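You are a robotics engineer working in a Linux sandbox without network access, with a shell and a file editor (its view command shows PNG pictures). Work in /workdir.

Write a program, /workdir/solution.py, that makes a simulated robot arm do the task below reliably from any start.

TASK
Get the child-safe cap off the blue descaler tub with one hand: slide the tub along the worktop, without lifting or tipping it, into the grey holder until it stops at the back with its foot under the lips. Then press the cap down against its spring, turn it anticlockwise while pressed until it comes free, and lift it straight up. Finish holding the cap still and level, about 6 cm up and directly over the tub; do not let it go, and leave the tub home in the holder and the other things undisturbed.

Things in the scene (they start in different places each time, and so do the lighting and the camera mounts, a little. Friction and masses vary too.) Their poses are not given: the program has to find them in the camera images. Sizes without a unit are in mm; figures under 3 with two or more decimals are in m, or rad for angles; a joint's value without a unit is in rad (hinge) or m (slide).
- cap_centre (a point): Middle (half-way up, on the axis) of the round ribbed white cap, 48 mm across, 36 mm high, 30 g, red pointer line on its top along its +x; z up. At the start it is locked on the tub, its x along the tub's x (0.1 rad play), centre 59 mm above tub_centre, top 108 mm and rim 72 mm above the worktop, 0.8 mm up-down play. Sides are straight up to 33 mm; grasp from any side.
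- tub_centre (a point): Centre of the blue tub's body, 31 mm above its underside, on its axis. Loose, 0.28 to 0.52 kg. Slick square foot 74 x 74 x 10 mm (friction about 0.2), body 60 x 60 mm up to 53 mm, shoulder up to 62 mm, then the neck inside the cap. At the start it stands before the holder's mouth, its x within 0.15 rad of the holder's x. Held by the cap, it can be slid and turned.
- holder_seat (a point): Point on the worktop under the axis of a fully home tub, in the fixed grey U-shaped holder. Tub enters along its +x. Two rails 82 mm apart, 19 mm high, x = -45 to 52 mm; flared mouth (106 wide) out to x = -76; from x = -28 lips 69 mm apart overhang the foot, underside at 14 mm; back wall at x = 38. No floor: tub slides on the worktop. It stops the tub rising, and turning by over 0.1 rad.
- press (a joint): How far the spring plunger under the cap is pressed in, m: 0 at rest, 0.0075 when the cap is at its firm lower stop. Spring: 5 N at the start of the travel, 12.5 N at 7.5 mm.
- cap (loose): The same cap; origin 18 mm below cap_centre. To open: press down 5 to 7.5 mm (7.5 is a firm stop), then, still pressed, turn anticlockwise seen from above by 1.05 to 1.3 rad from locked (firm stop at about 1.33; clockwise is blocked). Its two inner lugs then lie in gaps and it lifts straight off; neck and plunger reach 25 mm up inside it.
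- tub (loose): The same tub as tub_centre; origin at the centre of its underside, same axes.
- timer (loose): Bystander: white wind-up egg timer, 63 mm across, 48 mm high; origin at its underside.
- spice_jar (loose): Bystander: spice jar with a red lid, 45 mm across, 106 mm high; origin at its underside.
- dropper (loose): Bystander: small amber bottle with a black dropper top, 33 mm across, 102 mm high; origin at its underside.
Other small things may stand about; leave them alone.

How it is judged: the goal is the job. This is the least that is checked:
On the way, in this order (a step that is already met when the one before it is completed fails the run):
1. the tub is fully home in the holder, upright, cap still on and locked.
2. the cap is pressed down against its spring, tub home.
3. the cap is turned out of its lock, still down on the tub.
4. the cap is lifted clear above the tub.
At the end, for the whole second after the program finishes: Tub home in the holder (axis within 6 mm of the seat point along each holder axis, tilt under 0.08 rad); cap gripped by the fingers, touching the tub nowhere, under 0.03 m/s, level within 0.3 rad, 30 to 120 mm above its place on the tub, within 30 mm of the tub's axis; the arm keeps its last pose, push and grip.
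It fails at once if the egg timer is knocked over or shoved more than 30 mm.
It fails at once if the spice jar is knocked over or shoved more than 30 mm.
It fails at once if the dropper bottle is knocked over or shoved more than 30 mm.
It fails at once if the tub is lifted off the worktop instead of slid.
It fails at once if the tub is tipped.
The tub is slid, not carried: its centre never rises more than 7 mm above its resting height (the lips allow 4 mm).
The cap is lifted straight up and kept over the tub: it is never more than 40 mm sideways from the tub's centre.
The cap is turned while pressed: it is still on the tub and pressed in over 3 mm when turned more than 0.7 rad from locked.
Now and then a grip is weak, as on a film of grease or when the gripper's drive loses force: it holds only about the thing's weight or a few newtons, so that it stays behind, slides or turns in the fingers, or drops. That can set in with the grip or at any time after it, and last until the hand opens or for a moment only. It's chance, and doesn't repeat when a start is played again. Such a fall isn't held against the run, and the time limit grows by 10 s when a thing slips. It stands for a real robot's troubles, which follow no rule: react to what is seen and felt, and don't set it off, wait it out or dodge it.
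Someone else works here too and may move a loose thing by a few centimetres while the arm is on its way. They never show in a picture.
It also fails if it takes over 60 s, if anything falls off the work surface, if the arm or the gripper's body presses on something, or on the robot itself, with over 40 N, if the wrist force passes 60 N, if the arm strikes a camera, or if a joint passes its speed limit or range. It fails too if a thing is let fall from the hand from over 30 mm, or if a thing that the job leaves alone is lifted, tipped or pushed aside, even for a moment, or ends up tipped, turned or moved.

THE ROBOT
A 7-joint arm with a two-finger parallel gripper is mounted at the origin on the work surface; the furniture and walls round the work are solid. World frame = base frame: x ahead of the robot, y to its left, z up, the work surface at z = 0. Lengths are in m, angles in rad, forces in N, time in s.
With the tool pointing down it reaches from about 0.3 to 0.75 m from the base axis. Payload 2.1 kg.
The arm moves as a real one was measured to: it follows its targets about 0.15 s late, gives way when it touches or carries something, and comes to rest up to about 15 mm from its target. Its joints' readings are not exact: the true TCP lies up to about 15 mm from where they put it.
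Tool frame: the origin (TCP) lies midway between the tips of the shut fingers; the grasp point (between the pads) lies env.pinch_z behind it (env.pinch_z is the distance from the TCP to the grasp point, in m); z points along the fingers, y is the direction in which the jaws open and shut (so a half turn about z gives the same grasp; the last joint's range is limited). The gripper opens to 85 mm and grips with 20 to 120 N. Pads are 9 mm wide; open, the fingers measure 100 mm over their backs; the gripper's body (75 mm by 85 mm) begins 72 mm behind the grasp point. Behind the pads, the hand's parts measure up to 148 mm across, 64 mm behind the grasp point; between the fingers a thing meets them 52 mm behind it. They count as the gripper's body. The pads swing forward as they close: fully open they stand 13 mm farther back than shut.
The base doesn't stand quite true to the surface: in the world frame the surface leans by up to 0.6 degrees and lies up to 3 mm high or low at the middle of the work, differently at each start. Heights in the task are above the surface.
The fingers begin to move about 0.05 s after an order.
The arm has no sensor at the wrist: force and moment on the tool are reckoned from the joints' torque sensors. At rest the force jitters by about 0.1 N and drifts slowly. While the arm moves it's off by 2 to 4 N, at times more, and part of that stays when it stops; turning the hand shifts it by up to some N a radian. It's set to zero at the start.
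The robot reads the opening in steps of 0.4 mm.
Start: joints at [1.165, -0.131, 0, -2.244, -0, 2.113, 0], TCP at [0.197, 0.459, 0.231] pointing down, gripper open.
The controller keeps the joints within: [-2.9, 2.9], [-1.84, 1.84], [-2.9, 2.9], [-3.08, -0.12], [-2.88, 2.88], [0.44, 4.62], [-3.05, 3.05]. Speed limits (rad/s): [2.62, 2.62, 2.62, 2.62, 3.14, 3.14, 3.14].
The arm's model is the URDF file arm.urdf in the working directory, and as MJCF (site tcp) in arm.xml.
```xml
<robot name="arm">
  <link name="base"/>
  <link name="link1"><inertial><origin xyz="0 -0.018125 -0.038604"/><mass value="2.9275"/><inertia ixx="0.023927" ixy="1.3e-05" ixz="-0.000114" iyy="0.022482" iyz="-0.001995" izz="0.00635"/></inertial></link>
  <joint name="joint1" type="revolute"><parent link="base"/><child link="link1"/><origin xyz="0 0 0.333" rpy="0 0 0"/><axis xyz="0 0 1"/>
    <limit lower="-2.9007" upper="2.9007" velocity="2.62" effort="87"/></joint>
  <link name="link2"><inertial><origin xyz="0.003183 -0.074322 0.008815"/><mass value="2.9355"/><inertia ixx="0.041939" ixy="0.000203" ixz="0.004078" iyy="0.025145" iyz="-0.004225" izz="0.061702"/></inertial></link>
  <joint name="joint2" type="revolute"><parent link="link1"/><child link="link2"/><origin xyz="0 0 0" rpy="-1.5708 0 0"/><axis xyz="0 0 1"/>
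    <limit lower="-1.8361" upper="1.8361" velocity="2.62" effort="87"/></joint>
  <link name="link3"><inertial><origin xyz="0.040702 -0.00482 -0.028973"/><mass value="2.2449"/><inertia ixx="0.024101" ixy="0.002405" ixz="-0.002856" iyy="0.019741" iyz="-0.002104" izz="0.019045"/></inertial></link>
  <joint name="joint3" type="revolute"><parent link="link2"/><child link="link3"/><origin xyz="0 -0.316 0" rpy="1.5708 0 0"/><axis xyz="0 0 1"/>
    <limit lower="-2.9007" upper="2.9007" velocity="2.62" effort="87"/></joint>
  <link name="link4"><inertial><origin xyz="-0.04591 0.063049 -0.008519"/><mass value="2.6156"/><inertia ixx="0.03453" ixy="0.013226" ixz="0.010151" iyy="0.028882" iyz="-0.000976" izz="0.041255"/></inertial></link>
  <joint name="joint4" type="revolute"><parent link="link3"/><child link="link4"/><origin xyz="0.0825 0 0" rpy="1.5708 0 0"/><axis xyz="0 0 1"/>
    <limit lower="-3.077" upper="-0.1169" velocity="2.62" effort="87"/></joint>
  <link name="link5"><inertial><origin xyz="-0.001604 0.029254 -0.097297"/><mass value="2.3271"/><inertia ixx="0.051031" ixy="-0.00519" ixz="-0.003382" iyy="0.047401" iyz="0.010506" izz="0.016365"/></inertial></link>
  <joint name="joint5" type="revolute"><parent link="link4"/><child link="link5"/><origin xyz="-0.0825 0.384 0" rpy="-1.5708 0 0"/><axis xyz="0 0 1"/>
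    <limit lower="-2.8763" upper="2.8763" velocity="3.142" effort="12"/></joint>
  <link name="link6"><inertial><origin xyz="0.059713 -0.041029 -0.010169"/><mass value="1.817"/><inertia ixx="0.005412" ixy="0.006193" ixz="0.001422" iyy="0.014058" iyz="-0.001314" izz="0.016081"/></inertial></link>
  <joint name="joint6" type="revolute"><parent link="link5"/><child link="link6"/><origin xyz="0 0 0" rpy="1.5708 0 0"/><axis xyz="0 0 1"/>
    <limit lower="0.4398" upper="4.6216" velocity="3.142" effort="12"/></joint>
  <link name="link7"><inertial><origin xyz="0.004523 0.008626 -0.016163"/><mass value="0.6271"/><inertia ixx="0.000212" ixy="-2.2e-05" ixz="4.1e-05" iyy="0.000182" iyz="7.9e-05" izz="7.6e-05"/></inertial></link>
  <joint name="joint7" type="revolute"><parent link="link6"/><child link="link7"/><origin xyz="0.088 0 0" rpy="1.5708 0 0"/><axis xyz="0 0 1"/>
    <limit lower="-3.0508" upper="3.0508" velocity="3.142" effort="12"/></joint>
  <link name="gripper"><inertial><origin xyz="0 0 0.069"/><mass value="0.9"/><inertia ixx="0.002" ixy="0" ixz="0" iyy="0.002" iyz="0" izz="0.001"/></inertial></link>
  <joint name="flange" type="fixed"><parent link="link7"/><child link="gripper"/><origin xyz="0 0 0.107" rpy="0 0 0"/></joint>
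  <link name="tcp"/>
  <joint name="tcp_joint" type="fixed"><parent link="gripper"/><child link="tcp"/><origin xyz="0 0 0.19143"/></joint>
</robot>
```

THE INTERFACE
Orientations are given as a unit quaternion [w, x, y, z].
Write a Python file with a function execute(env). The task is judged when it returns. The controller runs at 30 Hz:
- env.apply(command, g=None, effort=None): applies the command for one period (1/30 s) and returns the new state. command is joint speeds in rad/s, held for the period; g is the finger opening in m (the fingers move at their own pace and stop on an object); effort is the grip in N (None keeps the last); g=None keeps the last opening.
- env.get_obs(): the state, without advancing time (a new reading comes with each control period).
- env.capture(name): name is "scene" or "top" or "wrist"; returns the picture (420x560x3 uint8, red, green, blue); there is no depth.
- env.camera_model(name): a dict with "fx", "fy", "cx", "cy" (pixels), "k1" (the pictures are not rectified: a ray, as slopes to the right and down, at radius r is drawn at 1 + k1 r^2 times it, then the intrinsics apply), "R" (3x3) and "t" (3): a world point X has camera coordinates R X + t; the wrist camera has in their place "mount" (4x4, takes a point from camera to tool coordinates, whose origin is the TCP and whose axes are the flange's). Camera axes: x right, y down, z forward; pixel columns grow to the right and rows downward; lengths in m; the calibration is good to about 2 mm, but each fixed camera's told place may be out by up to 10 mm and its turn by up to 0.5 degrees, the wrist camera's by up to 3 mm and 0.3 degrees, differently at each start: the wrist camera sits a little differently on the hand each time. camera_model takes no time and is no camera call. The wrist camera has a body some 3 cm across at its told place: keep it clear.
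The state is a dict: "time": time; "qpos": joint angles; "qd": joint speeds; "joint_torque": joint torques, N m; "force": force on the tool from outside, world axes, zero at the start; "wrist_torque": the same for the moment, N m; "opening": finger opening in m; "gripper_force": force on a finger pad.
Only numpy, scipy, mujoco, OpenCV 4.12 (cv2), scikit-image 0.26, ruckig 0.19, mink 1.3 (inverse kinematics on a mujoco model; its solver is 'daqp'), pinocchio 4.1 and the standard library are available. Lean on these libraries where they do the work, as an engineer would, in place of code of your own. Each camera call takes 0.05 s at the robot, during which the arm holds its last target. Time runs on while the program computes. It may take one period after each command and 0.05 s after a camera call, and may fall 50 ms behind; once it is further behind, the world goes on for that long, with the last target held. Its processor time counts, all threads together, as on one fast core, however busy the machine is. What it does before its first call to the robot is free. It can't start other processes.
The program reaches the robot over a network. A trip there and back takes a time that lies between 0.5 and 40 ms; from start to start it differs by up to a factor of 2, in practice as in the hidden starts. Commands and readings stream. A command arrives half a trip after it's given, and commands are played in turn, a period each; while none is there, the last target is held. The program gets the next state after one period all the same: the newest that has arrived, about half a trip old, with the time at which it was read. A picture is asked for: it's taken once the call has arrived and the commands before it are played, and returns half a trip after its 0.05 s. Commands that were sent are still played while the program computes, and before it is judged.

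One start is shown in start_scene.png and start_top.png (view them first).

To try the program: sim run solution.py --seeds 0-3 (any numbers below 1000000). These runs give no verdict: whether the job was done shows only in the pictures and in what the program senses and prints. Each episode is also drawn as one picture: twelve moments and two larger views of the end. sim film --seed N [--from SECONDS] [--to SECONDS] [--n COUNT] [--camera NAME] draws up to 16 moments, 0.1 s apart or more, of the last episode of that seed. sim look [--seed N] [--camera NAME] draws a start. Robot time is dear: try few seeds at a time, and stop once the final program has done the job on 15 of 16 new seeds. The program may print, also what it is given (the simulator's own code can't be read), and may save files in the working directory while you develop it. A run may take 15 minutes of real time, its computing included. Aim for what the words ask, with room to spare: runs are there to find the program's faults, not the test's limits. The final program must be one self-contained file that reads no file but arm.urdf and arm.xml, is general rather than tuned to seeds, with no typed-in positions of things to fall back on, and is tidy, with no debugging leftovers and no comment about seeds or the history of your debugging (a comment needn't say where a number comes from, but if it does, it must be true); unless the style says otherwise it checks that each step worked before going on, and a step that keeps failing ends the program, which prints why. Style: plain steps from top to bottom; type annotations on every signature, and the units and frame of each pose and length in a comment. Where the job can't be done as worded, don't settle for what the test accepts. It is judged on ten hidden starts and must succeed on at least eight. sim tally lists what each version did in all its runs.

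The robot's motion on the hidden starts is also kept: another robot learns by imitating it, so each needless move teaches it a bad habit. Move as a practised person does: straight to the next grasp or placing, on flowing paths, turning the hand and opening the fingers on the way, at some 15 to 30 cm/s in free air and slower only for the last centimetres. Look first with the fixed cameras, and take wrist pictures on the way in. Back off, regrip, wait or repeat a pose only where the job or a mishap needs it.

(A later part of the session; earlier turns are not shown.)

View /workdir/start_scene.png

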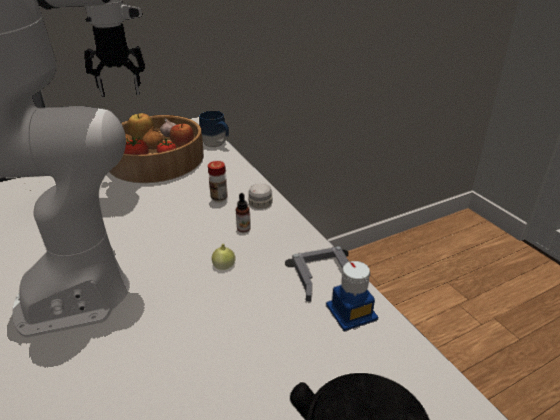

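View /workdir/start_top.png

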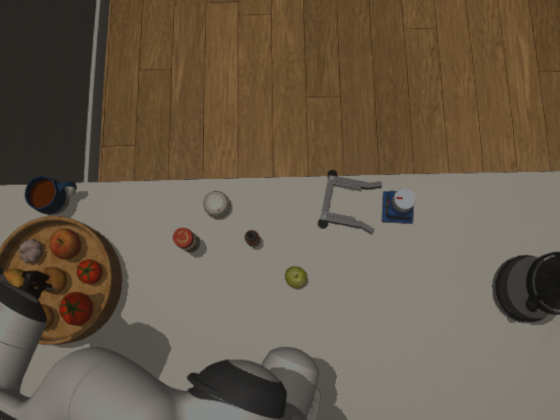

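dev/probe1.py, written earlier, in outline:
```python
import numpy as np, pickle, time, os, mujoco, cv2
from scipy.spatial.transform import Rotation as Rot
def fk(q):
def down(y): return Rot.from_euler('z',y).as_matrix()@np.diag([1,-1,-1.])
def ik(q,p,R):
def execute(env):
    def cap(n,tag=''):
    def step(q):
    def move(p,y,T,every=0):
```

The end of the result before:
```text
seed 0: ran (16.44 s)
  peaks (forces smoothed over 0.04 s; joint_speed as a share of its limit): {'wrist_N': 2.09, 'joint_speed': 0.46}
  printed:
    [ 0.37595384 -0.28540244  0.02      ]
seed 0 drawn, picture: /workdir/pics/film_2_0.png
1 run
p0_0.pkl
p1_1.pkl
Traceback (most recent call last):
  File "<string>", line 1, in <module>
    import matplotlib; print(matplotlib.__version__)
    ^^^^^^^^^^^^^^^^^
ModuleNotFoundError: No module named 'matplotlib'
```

```bash
cd /workdir; cat > dev/v1.py <<'E'
import pickle,cv2,numpy as np,sys
sys.path.insert(0,'dev'); from probe1 import *
np.set_printoptions(precision=4,suppress=True,linewidth=200)
cams,pics,log=pickle.load(open('data/p1_1.pkl','rb'))
W=[p for p in pics if p[0]=='wrist']
print([(p[1],round(p[3]['time'],3),round(p[4]['time'],3)) for p in W])
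im=[p[2][...,::-1] for p in W][-16:]
im=im[:6:2]+im[-9:]
cv2.imwrite('dev/a.png',np.vstack([np.hstack(im[i:i+3]) for i in (0,3,6,9)]))
for q,o in log[::6]:
    a,A,_=fk(q); b,B,_=fk(o['qpos'])
    print(round(o['time'],2),a,np.round((b-a)*1000,1),np.round(Rot.from_matrix(B@A.T).as_rotvec(),3),np.round(o['force'],1),np.round((o['qpos']-q)*1000,1))
E
python dev/v1.py
```

View /workdir/dev/a.png

```text
[('mv', 2.242, 2.292), ('mv', 2.558, 2.608), ('mv', 2.875, 2.925), ('mv', 3.192, 3.25), ('mv', 3.517, 3.567), ('mv', 3.833, 3.883), ('mv', 4.15, 4.2), ('mv', 4.467, 4.525), ('hover', 5.225, 5.275), ('mv', 5.942, 5.992), ('mv', 6.158, 6.208), ('mv', 6.375, 6.433), ('low', 7.133, 7.183), ('low2', 9.883, 9.933), ('turn', 13.542, 13.592), ('up', 15.092, 15.142)]
0.14 [0.1974 0.4593 0.2301] [-0.  0. -0.] [-0.002  0.001  0.   ] [ 0.1 -0.1  0. ] [ 0.   1.8 -0.   2.5  0.  -2.9 -0. ]
0.34 [0.1977 0.458  0.2301] [-0.3  1.4  0.1] [-0.002  0.001  0.005] [-0.2 -0.4  0. ] [ 1.7  5.  -0.   6.2  0.  -3.4 -3.3]
0.54 [0.1993 0.4514 0.2298] [-2.   7.7  0. ] [-0.003  0.001  0.029] [-0.6 -0.6  0.3] [ 10.   20.9  -0.1  23.8   0.   -5.8 -19.4]
0.74 [0.2029 0.4364 0.2292] [-2.8 17.1 -2.4] [-0.009  0.005  0.07 ] [-0.8  2.5 -1.1] [ 22.5  53.5  -3.   53.8   0.  -10.2 -50.7]
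0.94 [0.2089 0.4113 0.2282] [-2.7 25.9 -3.2] [-0.014  0.008  0.106] [-0.4  1.1 -0.4] [ 34.4  83.   -5.4  81.9   0.  -15.  -77.1]
1.14 [0.2174 0.3756 0.2267] [-3.9 33.8 -2.4] [-0.016  0.012  0.142] [-0.3  1.9 -1.2] [ 50.8 104.9  -7.3 101.4   0.  -16.7 -98.2]
1.34 [0.2285 0.3296 0.2249] [-4.8 41.2 -2.1] [-0.017  0.016  0.176] [ 0.1  0.7 -0.3] [  72.   125.2  -10.   112.5    0.   -10.4 -113.5]
1.54 [0.2417 0.2745 0.2226] [-4.7 48.5 -2.1] [-0.012  0.018  0.206] [ 0.6  0.6 -1.3] [ 100.   140.5  -13.7  112.1    0.     7.9 -118.7]
1.74 [0.2566 0.2121 0.2201] [-4.7 53.9 -2. ] [-0.003  0.018  0.23 ] [ 4.2  1.  -1.4] [ 134.7  141.6  -18.3   98.4    0.    27.1 -111.3]
1.94 [0.2728 0.1449 0.2174] [-5.8 56.3 -0.9] [0.005 0.019 0.247] [ 2.7  0.3 -0.8] [171.2 116.7 -23.3  73.8   0.   29.1 -94.3]
2.14 [0.2894 0.0753 0.2146] [-6.7 56.8  0.3] [0.015 0.01  0.255] [ 3.3 -1.4 -1.7] [195.6  59.2 -26.4  36.2  -0.2  18.2 -79.1]
2.39 [0.306  0.0063 0.2118] [-6.1 40.   1.6] [ 0.019 -0.006  0.207] [ 2.9 -5.  -0.9] [144.7 -20.5 -26.8  -9.   -0.8  -5.  -80.7]
2.64 [ 0.3218 -0.0596  0.2091] [-14.1  37.1   2.4] [ 0.016 -0.013  0.18 ] [ 4.  -5.   0.1] [122.7 -90.5 -26.8 -51.   -0.8 -29.1 -76.6]
2.84 [ 0.3362 -0.1198  0.2067] [-18.   46.3   4.2] [ 0.01  -0.022  0.214] [ 1.6 -5.6 -1.7] [ 130.  -139.7  -26.8  -87.5   -0.8  -34.2 -104.2]
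3.09 [ 0.3488 -0.172   0.2046] [-15.8  36.5   3.9] [ 0.005 -0.019  0.18 ] [ 0.5 -6.2 -1. ] [  89.8 -122.6  -26.8  -88.2   -0.8  -19.5 -112. ]
3.35 [ 0.359  -0.2147  0.2029] [-12.4  24.7   2.9] [ 0.004 -0.014  0.134] [ 0.6 -9.5 -0.3] [ 58.6 -88.1 -26.7 -71.5  -0.8  -7.  -98.8]
3.6 [ 0.3667 -0.2469  0.2016] [-10.1  19.    2. ] [ 0.003 -0.009  0.1  ] [-0.3 -9.7 -2. ] [ 46.2 -66.3 -26.1 -59.1  -0.8  -1.7 -77.6]
3.8 [ 0.3719 -0.2685  0.2007] [-9.9 17.9  0.9] [ 0.005 -0.003  0.093] [-0.5 -8.5 -0.3] [ 42.6 -57.1 -25.4 -54.7  -0.8  -2.8 -74.7]
4.05 [ 0.3748 -0.2804  0.2002] [-7.2  9.7  0.1] [ 0.005 -0.001  0.06 ] [-0.9 -6.8 -1.3] [ 30.1 -32.6 -24.4 -33.   -0.8  -2.4 -53. ]
4.3 [ 0.3758 -0.2849  0.2   ] [-5.1  4.6 -0.4] [0.005 0.001 0.036] [ 0.3 -8.4 -2.5] [ 22.7 -17.1 -22.8 -18.4  -0.8  -2.2 -34.9]
4.56 [ 0.376  -0.2854  0.2   ] [-4.1  2.9 -0.7] [0.005 0.001 0.025] [-1.  -8.6 -0.7] [ 20.1 -11.1 -21.6 -12.7  -0.8  -2.2 -25.9]
4.76 [ 0.376  -0.2854  0.2   ] [-4.   3.  -0.7] [0.005 0.001 0.024] [-1.5 -8.6 -0.8] [ 20.  -11.  -21.3 -12.6  -0.8  -2.2 -24.3]
4.96 [ 0.376  -0.2854  0.2   ] [-4.   2.9 -0.7] [0.005 0.001 0.024] [-1.7 -8.5 -0.9] [ 20.  -11.  -21.3 -12.6  -0.8  -2.2 -24.1]
5.16 [ 0.376  -0.2854  0.2   ] [-4.   2.9 -0.7] [0.005 0.001 0.024] [-1.8 -8.7 -0.9] [ 19.9 -11.  -21.3 -12.6  -0.8  -2.2 -24.1]
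5.41 [ 0.376  -0.2854  0.1988] [-4.   2.9  0.6] [0.005 0.001 0.024] [-1.7 -8.6 -0.8] [ 19.9 -12.6 -21.3 -10.9  -0.8  -5.6 -24.1]
5.61 [ 0.376  -0.2854  0.1864] [-4.4  3.2 11.5] [0.007 0.004 0.024] [-1.8 -8.4  0.3] [ 19.9 -26.7 -21.3   5.4  -0.8 -39.  -24. ]
5.81 [ 0.376  -0.2854  0.1634] [-3.9  2.7 21.2] [0.011 0.01  0.023] [-1.1 -7.7  0.4] [ 19.8 -36.2 -21.3  24.8  -0.8 -75.2 -24. ]
6.06 [ 0.376  -0.2854  0.1429] [-4.2  2.7  9.2] [0.014 0.015 0.023] [-0.1 -8.7 -1. ] [ 19.8 -16.3 -21.3  14.   -0.8 -50.5 -24. ]
6.31 [ 0.376  -0.2854  0.1352] [-3.   1.6  2.7] [0.013 0.015 0.023] [-0.6 -8.3  0.3] [ 19.7  -1.1 -21.3  12.1  -0.8 -32.9 -24. ]
6.57 [ 0.376  -0.2854  0.135 ] [-2.7  1.3  0.7] [0.012 0.014 0.023] [-0.6 -9.1  1. ] [ 19.7   2.6 -21.3  10.   -0.8 -25.5 -24. ]
6.77 [ 0.376  -0.2854  0.135 ] [-2.6  1.3  0.8] [0.012 0.013 0.023] [-0.6 -8.7  1.1] [ 19.7   2.6 -21.3  10.   -0.8 -25.2 -24. ]
6.97 [ 0.376  -0.2854  0.135 ] [-2.6  1.3  0.8] [0.012 0.013 0.023] [-0.7 -8.7  1. ] [ 19.7   2.6 -21.3  10.   -0.8 -25.2 -24. ]
7.22 [ 0.376  -0.2854  0.135 ] [-2.6  1.3  0.8] [0.012 0.013 0.023] [-0.7 -8.6  1. ] [ 19.7   2.6 -21.3  10.1  -0.8 -25.2 -24. ]
7.42 [ 0.376  -0.2834  0.135 ] [-2.6 -0.7  0.8] [0.012 0.013 0.023] [-0.7 -8.9  0.9] [ 16.3   5.9 -21.2  14.   -0.8 -25.8 -27.3]
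7.62 [ 0.376  -0.2747  0.135 ] [-2.2 -7.3 -0. ] [0.013 0.015 0.023] [ 0.9 -9.4 -0.1] [  1.3  20.4 -17.   28.9  -0.8 -28.3 -38. ]
7.82 [ 0.376  -0.2575  0.135 ] [ -1.4 -15.9  -3.2] [0.016 0.021 0.023] [ -0.2 -13.   -0.2] [-24.5  46.3  -5.5  50.6  -0.8 -30.5 -51.9]
8.02 [ 0.376  -0.2334  0.135 ] [  0.1 -20.9  -4.6] [0.017 0.026 0.024] [  0.2 -10.9  -0.4] [-37.8  62.7  -1.   64.6  -0.8 -33.  -61.8]
8.22 [ 0.376  -0.2057  0.135 ] [  0.4 -22.1  -4. ] [0.017 0.028 0.025] [ -1.3 -10.5  -0.6] [-44.6  63.7   1.3  65.5  -0.8 -34.3 -67.6]
8.42 [ 0.376  -0.1788  0.135 ] [ -0.1 -20.6  -3.5] [0.015 0.029 0.025] [ -1.5 -11.3  -0.5] [-45.5  57.6   2.3  58.   -0.8 -32.7 -68. ]
8.62 [ 0.376  -0.1567  0.135 ] [ -0.6 -16.3  -3.2] [0.012 0.029 0.025] [ -0.6 -12.1  -1.2] [-39.   47.7   2.7  46.9  -0.8 -30.4 -61. ]
8.82 [ 0.376  -0.1423  0.135 ] [ -1.1 -10.4  -2.7] [0.01  0.028 0.025] [-1.3 -9.3 -1. ] [-27.   36.1   2.7  35.2  -0.8 -28.6 -48.4]
9.02 [ 0.376  -0.1362  0.135 ] [-1.6 -4.7 -2.3] [0.009 0.026 0.024] [ -2.2 -11.7  -1.3] [-14.3  25.7   2.7  25.4  -0.8 -27.2 -34.6]
9.22 [ 0.376  -0.1354  0.135 ] [-2.  -1.6 -2. ] [0.008 0.025 0.022] [ -0.7 -11.2  -0.2] [ -7.4  19.9   2.7  19.9  -0.8 -26.2 -26.6]
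9.42 [ 0.376  -0.1354  0.135 ] [-2.  -1.5 -2. ] [0.008 0.024 0.022] [ -0.6 -11.2  -0. ] [ -7.3  19.3   2.7  19.4  -0.8 -25.6 -26.1]
9.62 [ 0.376  -0.1354  0.135 ] [-2.  -1.6 -2. ] [0.008 0.024 0.022] [ -0.6 -11.3  -0.1] [ -7.3  19.3   2.7  19.4  -0.8 -25.6 -26. ]
9.82 [ 0.376  -0.1354  0.135 ] [-2.  -1.6 -2. ] [0.008 0.024 0.022] [ -0.6 -11.5  -0. ] [ -7.3  19.3   2.7  19.4  -0.8 -25.6 -26. ]
10.18 [ 0.376  -0.1354  0.1348] [-2.  -1.6 -1.8] [0.008 0.024 0.022] [ -0.6 -11.6   0.2] [ -7.3  18.9   2.7  19.5  -0.8 -26.2 -26. ]
10.38 [ 0.376  -0.1354  0.1329] [-2.1 -1.5 -0.1] [0.008 0.024 0.022] [ -0.6 -11.3   0.6] [ -7.3  14.7   2.7  20.6  -0.8 -31.2 -26. ]
10.57 [ 0.376  -0.1354  0.1294] [-2.7 -1.3  1.9] [0.007 0.023 0.022] [ -0.4 -10.1   0.5] [ -7.3   6.7   2.7  18.9  -0.8 -35.9 -26. ]
10.78 [ 0.376  -0.1354  0.1262] [-3.7 -0.9  2.7] [0.006 0.02  0.022] [-0.7 -9.7  1.5] [ -7.3  -0.5   2.7  13.8  -0.8 -35.2 -26. ]
10.97 [ 0.376  -0.1354  0.125 ] [-4.3 -0.7  2.1] [0.005 0.018 0.022] [ 0.2 -9.2  0.2] [ -7.3  -3.    2.7   8.8  -0.8 -30.3 -26. ]
11.18 [ 0.376  -0.1354  0.125 ] [-4.2 -0.7  1.5] [0.005 0.017 0.022] [-0.6 -9.9 -0.4] [ -7.3  -2.    2.7   7.6  -0.8 -27.3 -26. ]
11.38 [ 0.376  -0.1354  0.125 ] [-4.1 -0.8  1.5] [0.005 0.017 0.022] [-1.1 -9.9 -0.7] [ -7.3  -1.9   2.7   7.6  -0.8 -27.  -26. ]
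11.57 [ 0.376  -0.1354  0.125 ] [-4.1 -0.8  1.5] [0.005 0.017 0.022] [-1.1 -9.8 -0.7] [ -7.3  -1.9   2.7   7.6  -0.8 -27.  -25.9]
11.78 [ 0.376  -0.1354  0.125 ] [-4.1 -0.8  1.5] [ 0.005  0.017 -0.013] [-1.  -9.8 -0.7] [ -7.3  -1.9   2.7   7.6  -0.8 -27.    9.3]
11.97 [ 0.376  -0.1354  0.125 ] [-3.8  0.1  1.5] [ 0.004  0.017 -0.133] [ -0.3 -10.3  -0.7] [ -4.8  -1.9   2.7   7.6  -0.8 -27.  131.7]
12.18 [ 0.376  -0.1354  0.125 ] [-3.6  0.4  1.5] [ 0.003  0.017 -0.237] [-0.5 -9.6 -2. ] [ -4.1  -1.9   2.7   7.6  -0.8 -26.7 236.4]
12.38 [ 0.376  -0.1354  0.125 ] [-3.5  0.3  1.6] [ 0.002  0.017 -0.286] [ 0.9 -9.6  1.6] [ -4.1  -1.9   2.7   7.6  -0.8 -26.2 285.4]
12.57 [ 0.376  -0.1354  0.125 ] [-3.3  0.3  1.6] [ 0.002  0.016 -0.263] [ 2.6 -7.1  0.3] [ -4.1  -1.9   2.7   7.6  -0.8 -25.7 261.7]
12.78 [ 0.376  -0.1354  0.125 ] [-3.3  0.2  1.6] [ 0.003  0.016 -0.177] [ 4.5 -5.5 -0.8] [ -4.1  -1.9   2.7   7.6  -0.8 -25.5 176.5]
12.97 [ 0.376  -0.1354  0.125 ] [-3.3  0.2  1.6] [ 0.004  0.016 -0.075] [ 4.5 -7.4  0.2] [ -4.1  -1.9   2.7   7.6  -0.8 -25.4  74.4]
13.18 [ 0.376  -0.1354  0.125 ] [-3.2  0.2  1.6] [ 0.004  0.015 -0.026] [ 3.1 -5.4  0.3] [ -4.1  -1.9   2.7   7.6  -0.8 -25.4  24.7]
13.38 [ 0.376  -0.1354  0.125 ] [-3.2  0.2  1.6] [ 0.004  0.015 -0.018] [ 2.3 -6.6  0. ] [ -4.1  -1.9   2.7   7.6  -0.8 -25.4  16.7]
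13.62 [ 0.376  -0.1354  0.125 ] [-3.2  0.2  1.6] [ 0.004  0.015 -0.016] [ 1.8 -6.4  0.1] [ -4.1  -1.8   2.7   7.6  -0.8 -25.4  15.5]
13.82 [ 0.376  -0.1354  0.1302] [-3.3  0.2 -3.6] [ 0.004  0.015 -0.016] [ 1.9 -6.4  0. ] [-4.1 10.   2.7  2.9 -0.8 -8.8 15.4]
14.03 [ 0.376  -0.1354  0.1476] [ -1.7  -0.3 -18.9] [ 0.002  0.011 -0.016] [ 2.4 -4.9 -2.8] [ -4.1  44.4   2.7 -12.8  -0.8  46.3  15.3]
14.22 [ 0.376  -0.1354  0.1693] [  5.9  -3.1 -23.7] [-0.006 -0.013 -0.016] [ 1.9 -4.1 -1.4] [ -4.1  56.    2.7 -22.4  -0.8  92.8  15.3]
14.43 [ 0.376  -0.1354  0.1829] [  6.3  -3.3 -13.3] [-0.008 -0.019 -0.016] [ 2.8 -6.3 -1.6] [ -4.1  29.2   2.7 -17.5  -0.8  67.4  15.2]
14.62 [ 0.376  -0.1354  0.185 ] [ 4.4 -2.6 -3.2] [-0.009 -0.022 -0.016] [ 3.5 -6.3 -2.4] [ -4.1   2.4   2.7 -13.   -0.8  38.9  15.2]
14.82 [ 0.376  -0.1354  0.185 ] [ 3.7 -2.3 -2.6] [-0.009 -0.02  -0.016] [ 4.3 -5.5 -2.8] [ -4.1   0.2   2.7 -13.   -0.8  35.2  15.2]
15.03 [ 0.376  -0.1354  0.185 ] [ 3.6 -2.3 -2.7] [-0.009 -0.02  -0.016] [ 4.3 -5.6 -2.9] [ -4.1   0.2   2.7 -13.   -0.8  35.   15.2]
```

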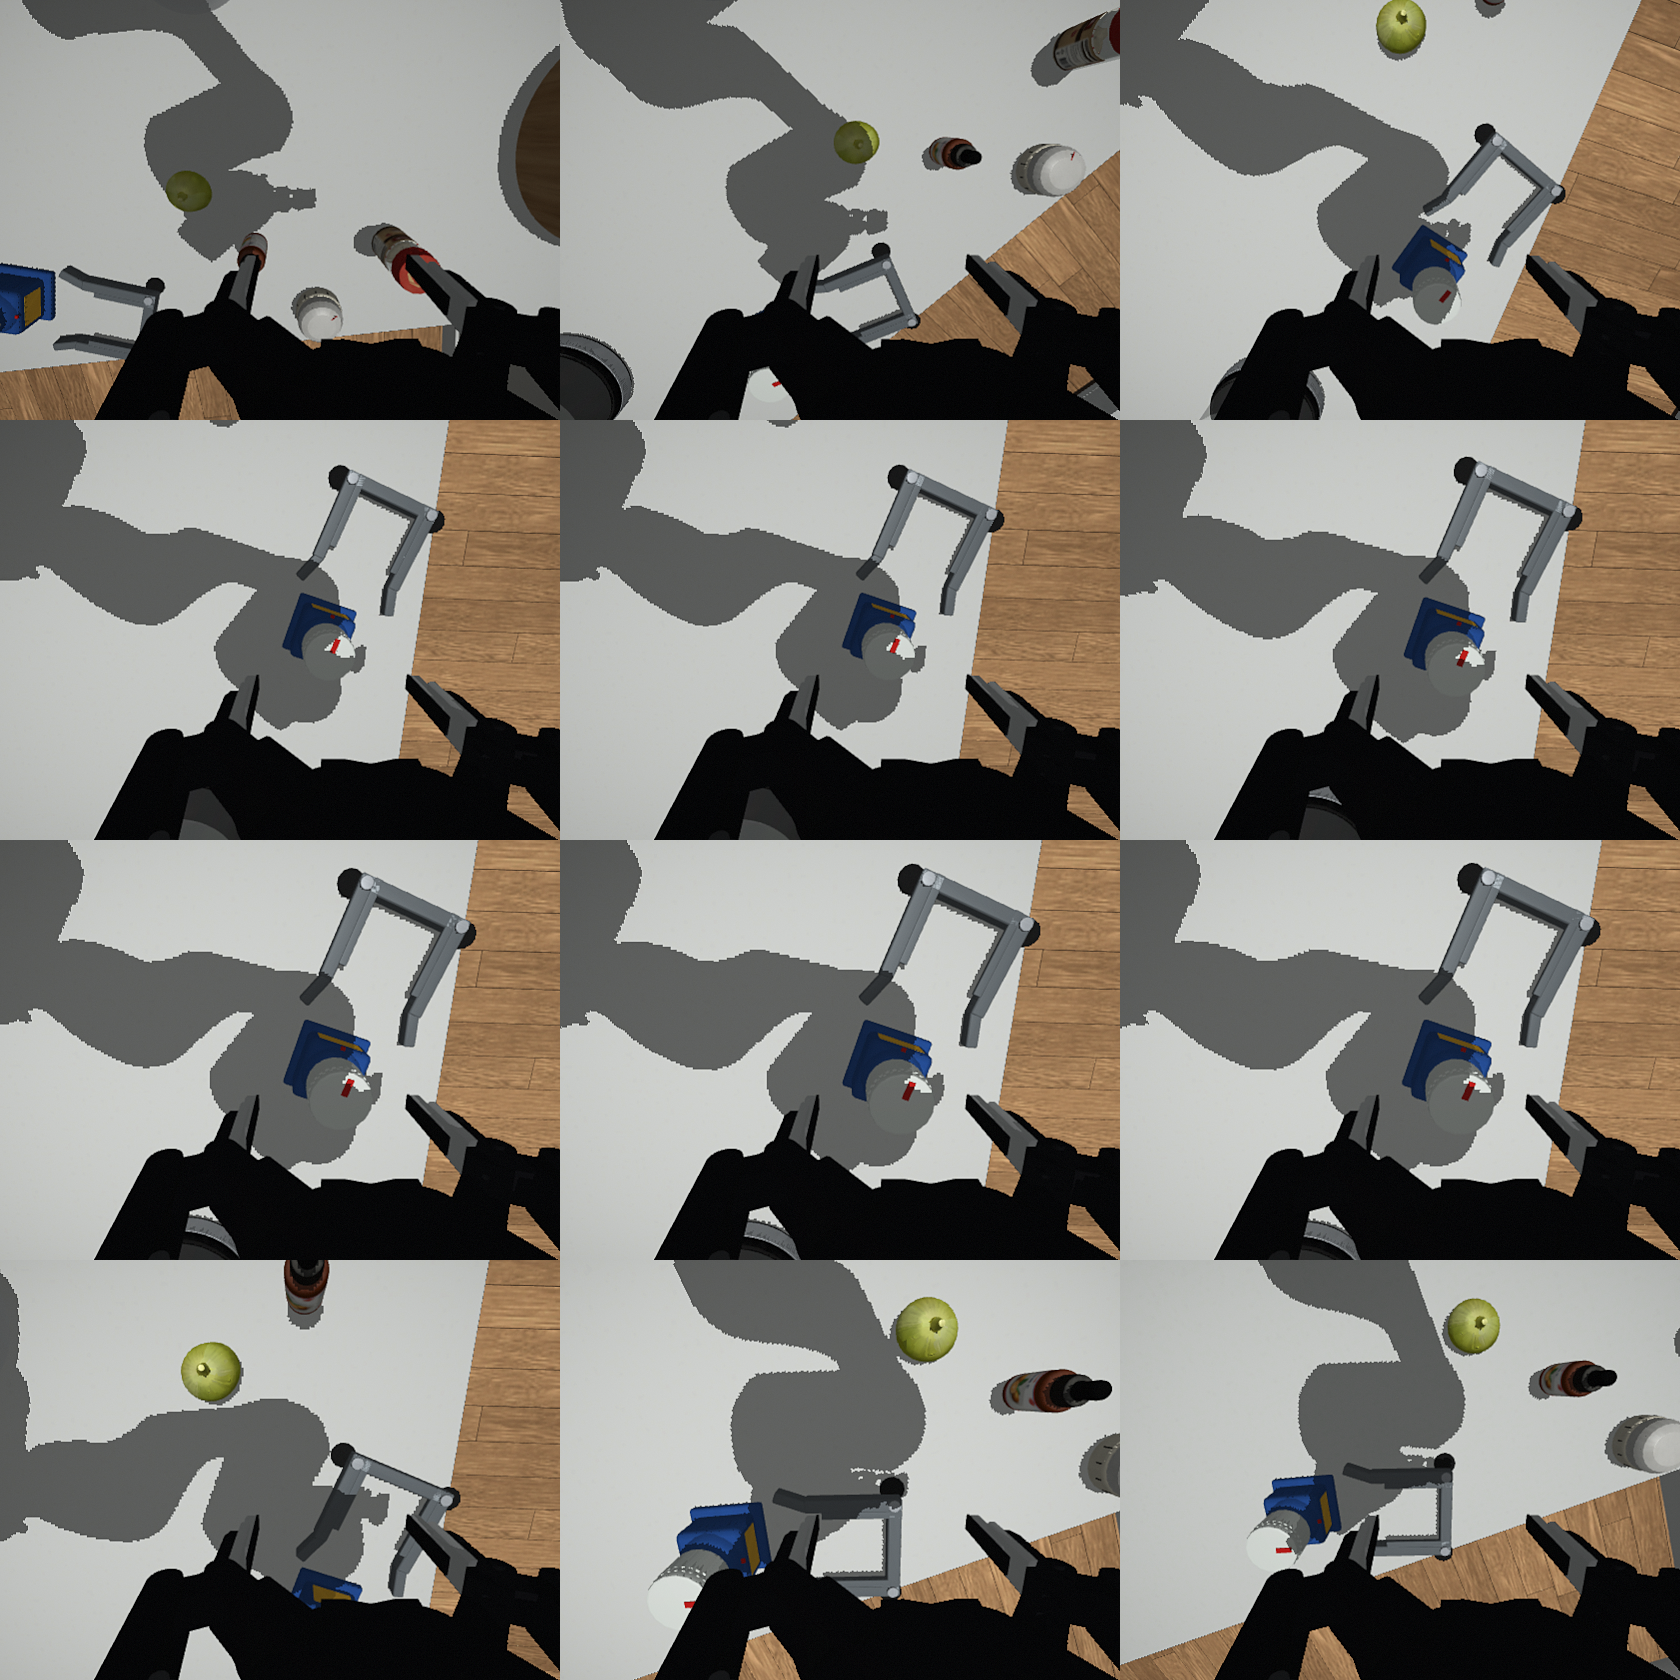

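```bash
cd /workdir; cat > dev/v2.py <<'E'
import pickle,cv2,numpy as np,sys
cams,pics,log=pickle.load(open('data/p1_1.pkl','rb'))
W={(p[0],p[1]):p[2][...,::-1] for p in pics}
z=lambda im,x,y,w,h,s: cv2.resize(im[y:y+h,x:x+w],None,fx=s,fy=s,interpolation=cv2.INTER_CUBIC)
g=lambda im:(255*(im/255.)**.7).astype(np.uint8)
a=z(W['wrist','low'],270,10,220,300,4); b=z(W['wrist','turn'],70,100,300,300,4)
cv2.imwrite('dev/a.png',g(np.hstack([a,b])))
a=z(pics[0][2][...,::-1],300,150,140,110,7); b=z(pics[1][2][...,::-1],260,230,140,110,7)
cv2.imwrite('dev/b.png',g(np.hstack([a,b])))
E
python dev/v2.py
cat > dev/id.py <<'E'
import pickle,numpy as np,sys
sys.path.insert(0,'dev'); from probe1 import *
from scipy.optimize import least_squares
np.set_printoptions(precision=3,suppress=True,linewidth=200)
cams,pics,log=pickle.load(open('data/p1_1.pkl','rb'))
t=np.array([o['time'] for q,o in log]); Q=np.array([o['qpos'] for q,o in log]); T=np.array([q for q,o in log]); V=np.array([o['qd'] for q,o in log]); tau=np.array([o['joint_torque'] for q,o in log])
G=[]
for q in Q:
    d.qpos[:]=q; d.qvel[:]=0; mujoco.mj_forward(m,d); G.append(d.qfrc_bias.copy())
G=np.array(G)
for i in range(0,len(t),8): print(round(t[i],2),(T-Q)[i]*1000,V[i],(tau-G)[i],log[i][1]['wrist_torque'])
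E
python dev/id.py
```

View /workdir/dev/a.png

View /workdir/dev/b.png

```text
0.14 [-0.002 -1.777  0.002 -2.494 -0.006  2.949  0.019] [-0.     0.001  0.001  0.    -0.     0.001  0.001] [ 0.059 -0.761 -0.012  0.163  0.001  0.012 -0.06 ] [-0.017 -0.011  0.012]
0.41 [ -3.458  -8.464   0.    -10.207  -0.01    3.971   6.825] [-0.    -0.001 -0.    -0.    -0.001 -0.002 -0.   ] [-0.48  -1.049 -0.341 -0.063 -0.06   0.119 -0.05 ] [-0.072  0.027  0.024]
0.68 [-18.88  -41.71    1.945 -43.26   -0.011   8.526  40.205] [-0.05  -0.019 -0.016 -0.061  0.001  0.001  0.027] [-2.693 -3.469 -2.311 -0.297 -0.27  -0.103  0.477] [ 0.204  0.211 -0.006]
0.94 [-34.356 -82.994   5.444 -81.863  -0.006  15.044  77.11 ] [-0.147 -0.234 -0.008 -0.257 -0.     0.002  0.22 ] [-1.805 -3.692 -1.435 -0.563 -0.062 -0.198  0.482] [ 0.165  0.026 -0.024]
1.21 [ -57.24  -111.87     8.06  -106.127   -0.009   15.771  104.137] [-0.278 -0.405 -0.013 -0.422  0.001 -0.     0.348] [-1.487 -3.118 -1.18  -0.637 -0.093 -0.489  0.359] [ 0.225 -0.118 -0.059]
1.48 [ -89.849 -136.448   12.352 -113.797   -0.007   -0.374  118.316] [-0.464 -0.534 -0.02  -0.513  0.     0.001  0.409] [-1.684 -3.284 -1.368 -0.071 -0.392 -0.762  0.487] [ 0.24   0.003 -0.026]
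1.74 [-134.734 -141.617   18.282  -98.438   -0.005  -27.129  111.328] [-0.718 -0.603 -0.025 -0.488  0.001 -0.111  0.356] [-0.224 -2.356  0.105 -0.85  -0.102 -1.739  0.217] [ 0.102 -0.781 -0.205]
2.01 [-181.578 -101.084   24.65   -62.576   -0.004  -26.735   88.283] [-1.016 -0.51  -0.017 -0.356  0.002 -0.116  0.2  ] [-0.757 -0.874 -0.05  -0.164 -0.318 -1.034  0.334] [-0.153 -0.269 -0.065]
2.33 [-137.251   -1.04    26.811   -1.686    0.83    -5.321   73.386] [-1.183 -0.095 -0.01  -0.072 -0.005  0.001  0.052] [ 1.886 -0.07   1.01  -0.105  0.297 -0.845  0.169] [-0.79  -0.544 -0.234]
2.64 [-122.701   90.511   26.804   50.993    0.832   29.079   76.637] [-1.044  0.236 -0.008  0.111 -0.004  0.222  0.105] [ 1.388  2.124  0.964  0.266  0.236 -0.441  0.035] [-0.797 -0.745 -0.326]
2.96 [-88.795 119.634  26.793  77.945   0.831  18.536  92.405] [-0.723  0.569 -0.007  0.368 -0.002  0.219  0.279] [ 1.923  1.011  1.926  0.191  0.593 -0.277  0.07 ] [-1.156 -0.344 -0.356]
3.28 [-59.746  90.108  26.703  70.68    0.831   5.138  89.607] [-0.451  0.529 -0.003  0.417  0.003  0.092  0.318] [ 2.43  -0.383  3.03   0.025  0.69  -0.246  0.014] [-1.187 -0.197 -0.344]
3.6 [-46.216  66.344  26.073  59.065   0.826   1.748  77.606] [-0.274  0.374 -0.004  0.345  0.     0.028  0.301] [ 3.252 -0.724  4.424  0.111  1.141 -0.258  0.008] [-1.642  0.064 -0.474]
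3.92 [-32.884  40.519  24.71   39.078   0.829   2.533  57.427] [-0.136  0.229 -0.001  0.225 -0.001  0.003  0.206] [ 2.244 -0.592  3.8    0.424  0.933  0.027  0.059] [-1.13   0.097 -0.309]
4.23 [-24.024  20.002  22.918  21.214   0.83    2.289  37.492] [-0.048  0.088  0.003  0.09  -0.     0.001  0.09 ] [ 2.786 -0.037  4.433 -0.547  1.09  -0.763  0.126] [-1.531 -0.115 -0.411]
4.56 [-20.095  11.056  21.639  12.746   0.828   2.217  25.851] [-0.003  0.003  0.002  0.005 -0.001  0.001  0.016] [ 2.9   -0.123  4.562  0.145  1.219 -0.563  0.058] [-1.459  0.12  -0.405]
4.82 [-20.001  10.985  21.331  12.571   0.827   2.216  24.152] [-0.001 -0.     0.001  0.     0.     0.001  0.002] [ 3.056 -0.182  4.693  0.279  1.249 -0.492  0.075] [-1.467  0.207 -0.408]
5.09 [-19.937  10.986  21.33   12.569   0.829   2.216  24.091] [-0.     0.     0.    -0.     0.001  0.001  0.001] [ 3.06  -0.176  4.722  0.365  1.395 -0.329  0.078] [-1.465  0.229 -0.405]
5.41 [-19.936  12.65   21.328  10.864   0.829   5.582  24.08 ] [-0.     0.    -0.001 -0.    -0.    -0.    -0.   ] [ 3.114 -0.174  4.672  0.25   1.313 -0.316 -0.037] [-1.473  0.23  -0.406]
5.68 [-19.929  31.546  21.328 -13.964   0.828  55.606  24.013] [ 0.     0.107  0.001 -0.007  0.001  0.077  0.   ] [ 3.353  2.326  4.838 -3.751  1.325 -0.789  0.006] [-1.706 -0.031 -0.449]
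5.94 [-19.776  32.421  21.33  -22.329   0.827  72.817  24.005] [-0.001  0.234  0.    -0.137  0.001  0.348 -0.001] [ 3.224  0.588  4.855 -3.05   1.108 -0.924 -0.067] [-1.801 -0.169 -0.461]
6.31 [-19.696   1.054  21.331 -12.129   0.824  32.908  24.01 ] [ 0.     0.051 -0.001 -0.022  0.001  0.08   0.   ] [ 2.662  0.035  4.398 -2.352  0.845 -0.517  0.085] [-1.439 -0.056 -0.365]
6.63 [-19.697  -2.561  21.324 -10.044   0.827  25.287  24.008] [ 0.    -0.001 -0.    -0.001 -0.001  0.002 -0.002] [ 2.896  0.982  4.63  -3.187  0.925 -0.627  0.041] [-1.549 -0.054 -0.389]
6.9 [-19.696  -2.56   21.332 -10.041   0.826  25.217  24.009] [-0.     0.     0.001  0.     0.     0.001 -0.   ] [ 2.653  0.851  4.514 -3.04   0.987 -0.479  0.161] [-1.507 -0.06  -0.382]
7.22 [-19.685  -2.572  21.328 -10.054   0.825  25.214  24.017] [-0.    -0.    -0.     0.     0.001  0.     0.   ] [ 2.806  0.847  4.467 -2.997  0.982 -0.524  0.089] [-1.494 -0.059 -0.382]
7.48 [-12.925  -9.217  20.713 -17.797   0.827  26.406  30.219] [ 0.001 -0.001  0.012 -0.003 -0.001  0.     0.013] [ 3.288  0.661  4.784 -3.48   0.994 -0.801  0.119] [-1.608 -0.161 -0.409]
7.75 [ 16.612 -37.342   8.72  -43.375   0.826  29.945  47.276] [ 0.028 -0.009  0.061 -0.058  0.     0.014  0.093] [ 5.438 -1.772  5.392 -3.453  1.024 -0.957 -0.006] [-1.827 -0.172 -0.441]
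8.02 [ 37.75  -62.735   0.996 -64.624   0.827  32.976  61.825] [ 0.209 -0.166  0.016 -0.187 -0.001  0.008  0.22 ] [ 5.244 -1.902  5.183 -3.323  1.117 -0.746 -0.041] [-1.857 -0.149 -0.432]
8.28 [ 45.758 -62.135  -1.755 -63.626   0.829  34.041  68.475] [ 0.276 -0.218  0.006 -0.232 -0.001  0.017  0.28 ] [ 4.941 -1.25   4.854 -2.7    1.256 -0.409  0.029] [-1.79  -0.035 -0.427]
8.55 [ 41.91  -51.341  -2.623 -50.787   0.828  31.166  64.098] [ 0.274 -0.181  0.003 -0.185 -0.001  0.012  0.278] [ 4.426 -1.521  4.253 -1.637  1.325  0.037 -0.105] [-1.67   0.067 -0.408]
8.82 [ 27.013 -36.096  -2.674 -35.242   0.826  28.633  48.429] [ 0.183 -0.114  0.    -0.111 -0.     0.006  0.188] [ 4.338 -1.734  3.697 -0.867  1.213  0.333 -0.037] [-1.634  0.119 -0.405]
9.08 [ 10.977 -23.115  -2.674 -22.975   0.829  26.831  30.911] [ 0.056 -0.041  0.001 -0.038 -0.001  0.006  0.061] [ 5.549 -1.587  4.538 -0.98   1.5    0.411 -0.095] [-2.075  0.231 -0.521]
9.35 [  7.28  -19.312  -2.675 -19.362   0.828  25.716  26.092] [-0.001 -0.001  0.001 -0.    -0.     0.002  0.001] [ 5.038 -1.162  3.904 -2.036  1.301 -0.045 -0.033] [-1.924 -0.068 -0.467]
9.62 [  7.282 -19.311  -2.675 -19.359   0.827  25.582  26.026] [-0.     0.001 -0.     0.001 -0.    -0.002 -0.002] [ 5.247 -1.309  4.049 -1.901  1.309 -0.052  0.004] [-1.94  -0.034 -0.472]
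9.88 [  7.276 -19.309  -2.676 -19.36    0.827  25.578  26.024] [ 0.    -0.     0.001 -0.001 -0.001 -0.     0.001] [ 5.389 -1.304  4.157 -2.026  1.438 -0.129 -0.131] [-1.987 -0.032 -0.481]
10.31 [  7.274 -16.616  -2.674 -20.344   0.826  29.148  26.021] [-0.    -0.001 -0.001 -0.005  0.002  0.007  0.002] [ 5.437 -0.842  4.217 -2.306  1.397 -0.112 -0.036] [-2.009 -0.066 -0.479]
10.58 [  7.279  -6.749  -2.676 -18.935   0.827  35.903  26.018] [ 0.001  0.     0.001 -0.036  0.001  0.047  0.   ] [ 4.675 -0.189  3.667 -2.015  1.18  -0.001  0.104] [-1.748 -0.087 -0.426]
10.84 [  7.275   1.938  -2.674 -11.848   0.827  33.829  26.02 ] [-0.    -0.001 -0.001 -0.035 -0.     0.049  0.   ] [ 4.359  1.358  3.335 -2.724  1.15  -0.052  0.024] [-1.632 -0.178 -0.395]
11.11 [ 7.277  2.318 -2.672 -7.655  0.828 27.788 26.019] [-0.     0.008  0.001 -0.001  0.     0.009 -0.   ] [ 4.563  0.432  3.455 -1.681  1.101  0.072  0.067] [-1.693 -0.045 -0.427]
11.38 [ 7.28   1.869 -2.674 -7.648  0.824 27.047 26.017] [-0.    -0.    -0.002  0.001  0.     0.001 -0.001] [ 4.74  -0.016  3.597 -1.135  1.065  0.254  0.012] [-1.683  0.091 -0.436]
11.64 [ 7.277  1.869 -2.675 -7.645  0.827 27.036 22.809] [-0.001  0.001 -0.    -0.     0.001  0.001  0.001] [ 4.663  0.1    3.539 -1.118  1.118  0.462  0.015] [-1.669  0.09  -0.422]
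11.91 [  6.103   1.87   -2.674  -7.647   0.825  27.019 -88.326] [ 0.021 -0.001  0.    -0.001  0.    -0.    -0.14 ] [ 4.63   0.374  3.678 -1.866  0.63  -0.085 -1.017] [-1.651 -0.178 -0.418]
12.18 [   4.148    1.87    -2.672   -7.648    0.826   26.731 -236.413] [-0.001  0.     0.002 -0.001 -0.001  0.002 -1.018] [ 4.354 -0.414  3.43  -0.715  0.786  0.377 -1.019] [-1.621  0.06  -0.423]
12.44 [   4.146    1.868   -2.671   -7.649    0.827   26.013 -285.735] [ 0.     0.    -0.001  0.001  0.     0.003 -1.437] [ 2.966  0.749  2.19  -2.572  0.497 -0.445 -0.847] [-1.235 -0.549 -0.349]
12.71 [   4.146    1.867   -2.675   -7.648    0.827   25.502 -209.666] [ 0.    -0.    -0.001 -0.001 -0.     0.    -1.184] [ 2.513  1.189  1.767 -3.425  0.471 -0.926 -0.747] [-1.098 -0.738 -0.35 ]
12.98 [  4.148   1.87   -2.673  -7.646   0.826  25.429 -74.385] [-0.    -0.     0.001  0.    -0.     0.    -0.476] [ 2.819  1.348  2.214 -3.831  0.409 -1.031 -0.722] [-1.215 -0.832 -0.376]
13.24 [  4.147   1.867  -2.675  -7.65    0.825  25.429 -20.214] [-0.001 -0.     0.    -0.     0.001 -0.    -0.048] [ 2.711  0.874  2.098 -2.808  0.216 -0.531 -0.741] [-1.05  -0.575 -0.278]
13.51 [  4.147   1.867  -2.673  -7.649   0.826  25.427 -15.707] [ 0.     0.    -0.001  0.    -0.001  0.001 -0.004] [ 2.862  0.688  2.164 -2.255  0.347 -0.17  -0.834] [-1.026 -0.361 -0.226]
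13.82 [  4.149 -10.028  -2.676  -2.908   0.828   8.795 -15.363] [ 0.001 -0.    -0.001 -0.    -0.     0.001 -0.001] [ 2.944  0.106  2.159 -1.824  0.33  -0.3   -0.809] [-1.059 -0.39  -0.238]
14.09 [  4.149 -53.074  -2.673  17.538   0.827 -69.517 -15.253] [ 0.001 -0.123  0.     0.063 -0.    -0.002 -0.001] [ 2.498 -3.393  1.848  1.198  0.278 -1.679 -0.742] [-0.912 -0.279 -0.214]
14.36 [  4.149 -40.404  -2.674  19.851   0.828 -79.317 -15.25 ] [ 0.001 -0.257 -0.     0.111 -0.    -0.341 -0.001] [ 2.294 -1.175  1.604 -0.715  0.221 -2.301 -0.725] [-0.876 -0.627 -0.303]
14.62 [  4.148  -2.431  -2.672  13.033   0.83  -38.865 -15.249] [-0.001 -0.062 -0.001  0.    -0.    -0.063 -0.   ] [ 2.821 -0.678  1.886 -0.41   0.605 -2.21  -0.85 ] [-1.134 -0.543 -0.348]
14.89 [  4.145  -0.22   -2.671  13.034   0.827 -35.056 -15.21 ] [ 0.     0.    -0.     0.001  0.001  0.001  0.   ] [ 2.31  -1.122  1.653 -0.474  0.274 -2.342 -0.898] [-1.017 -0.684 -0.344]
```

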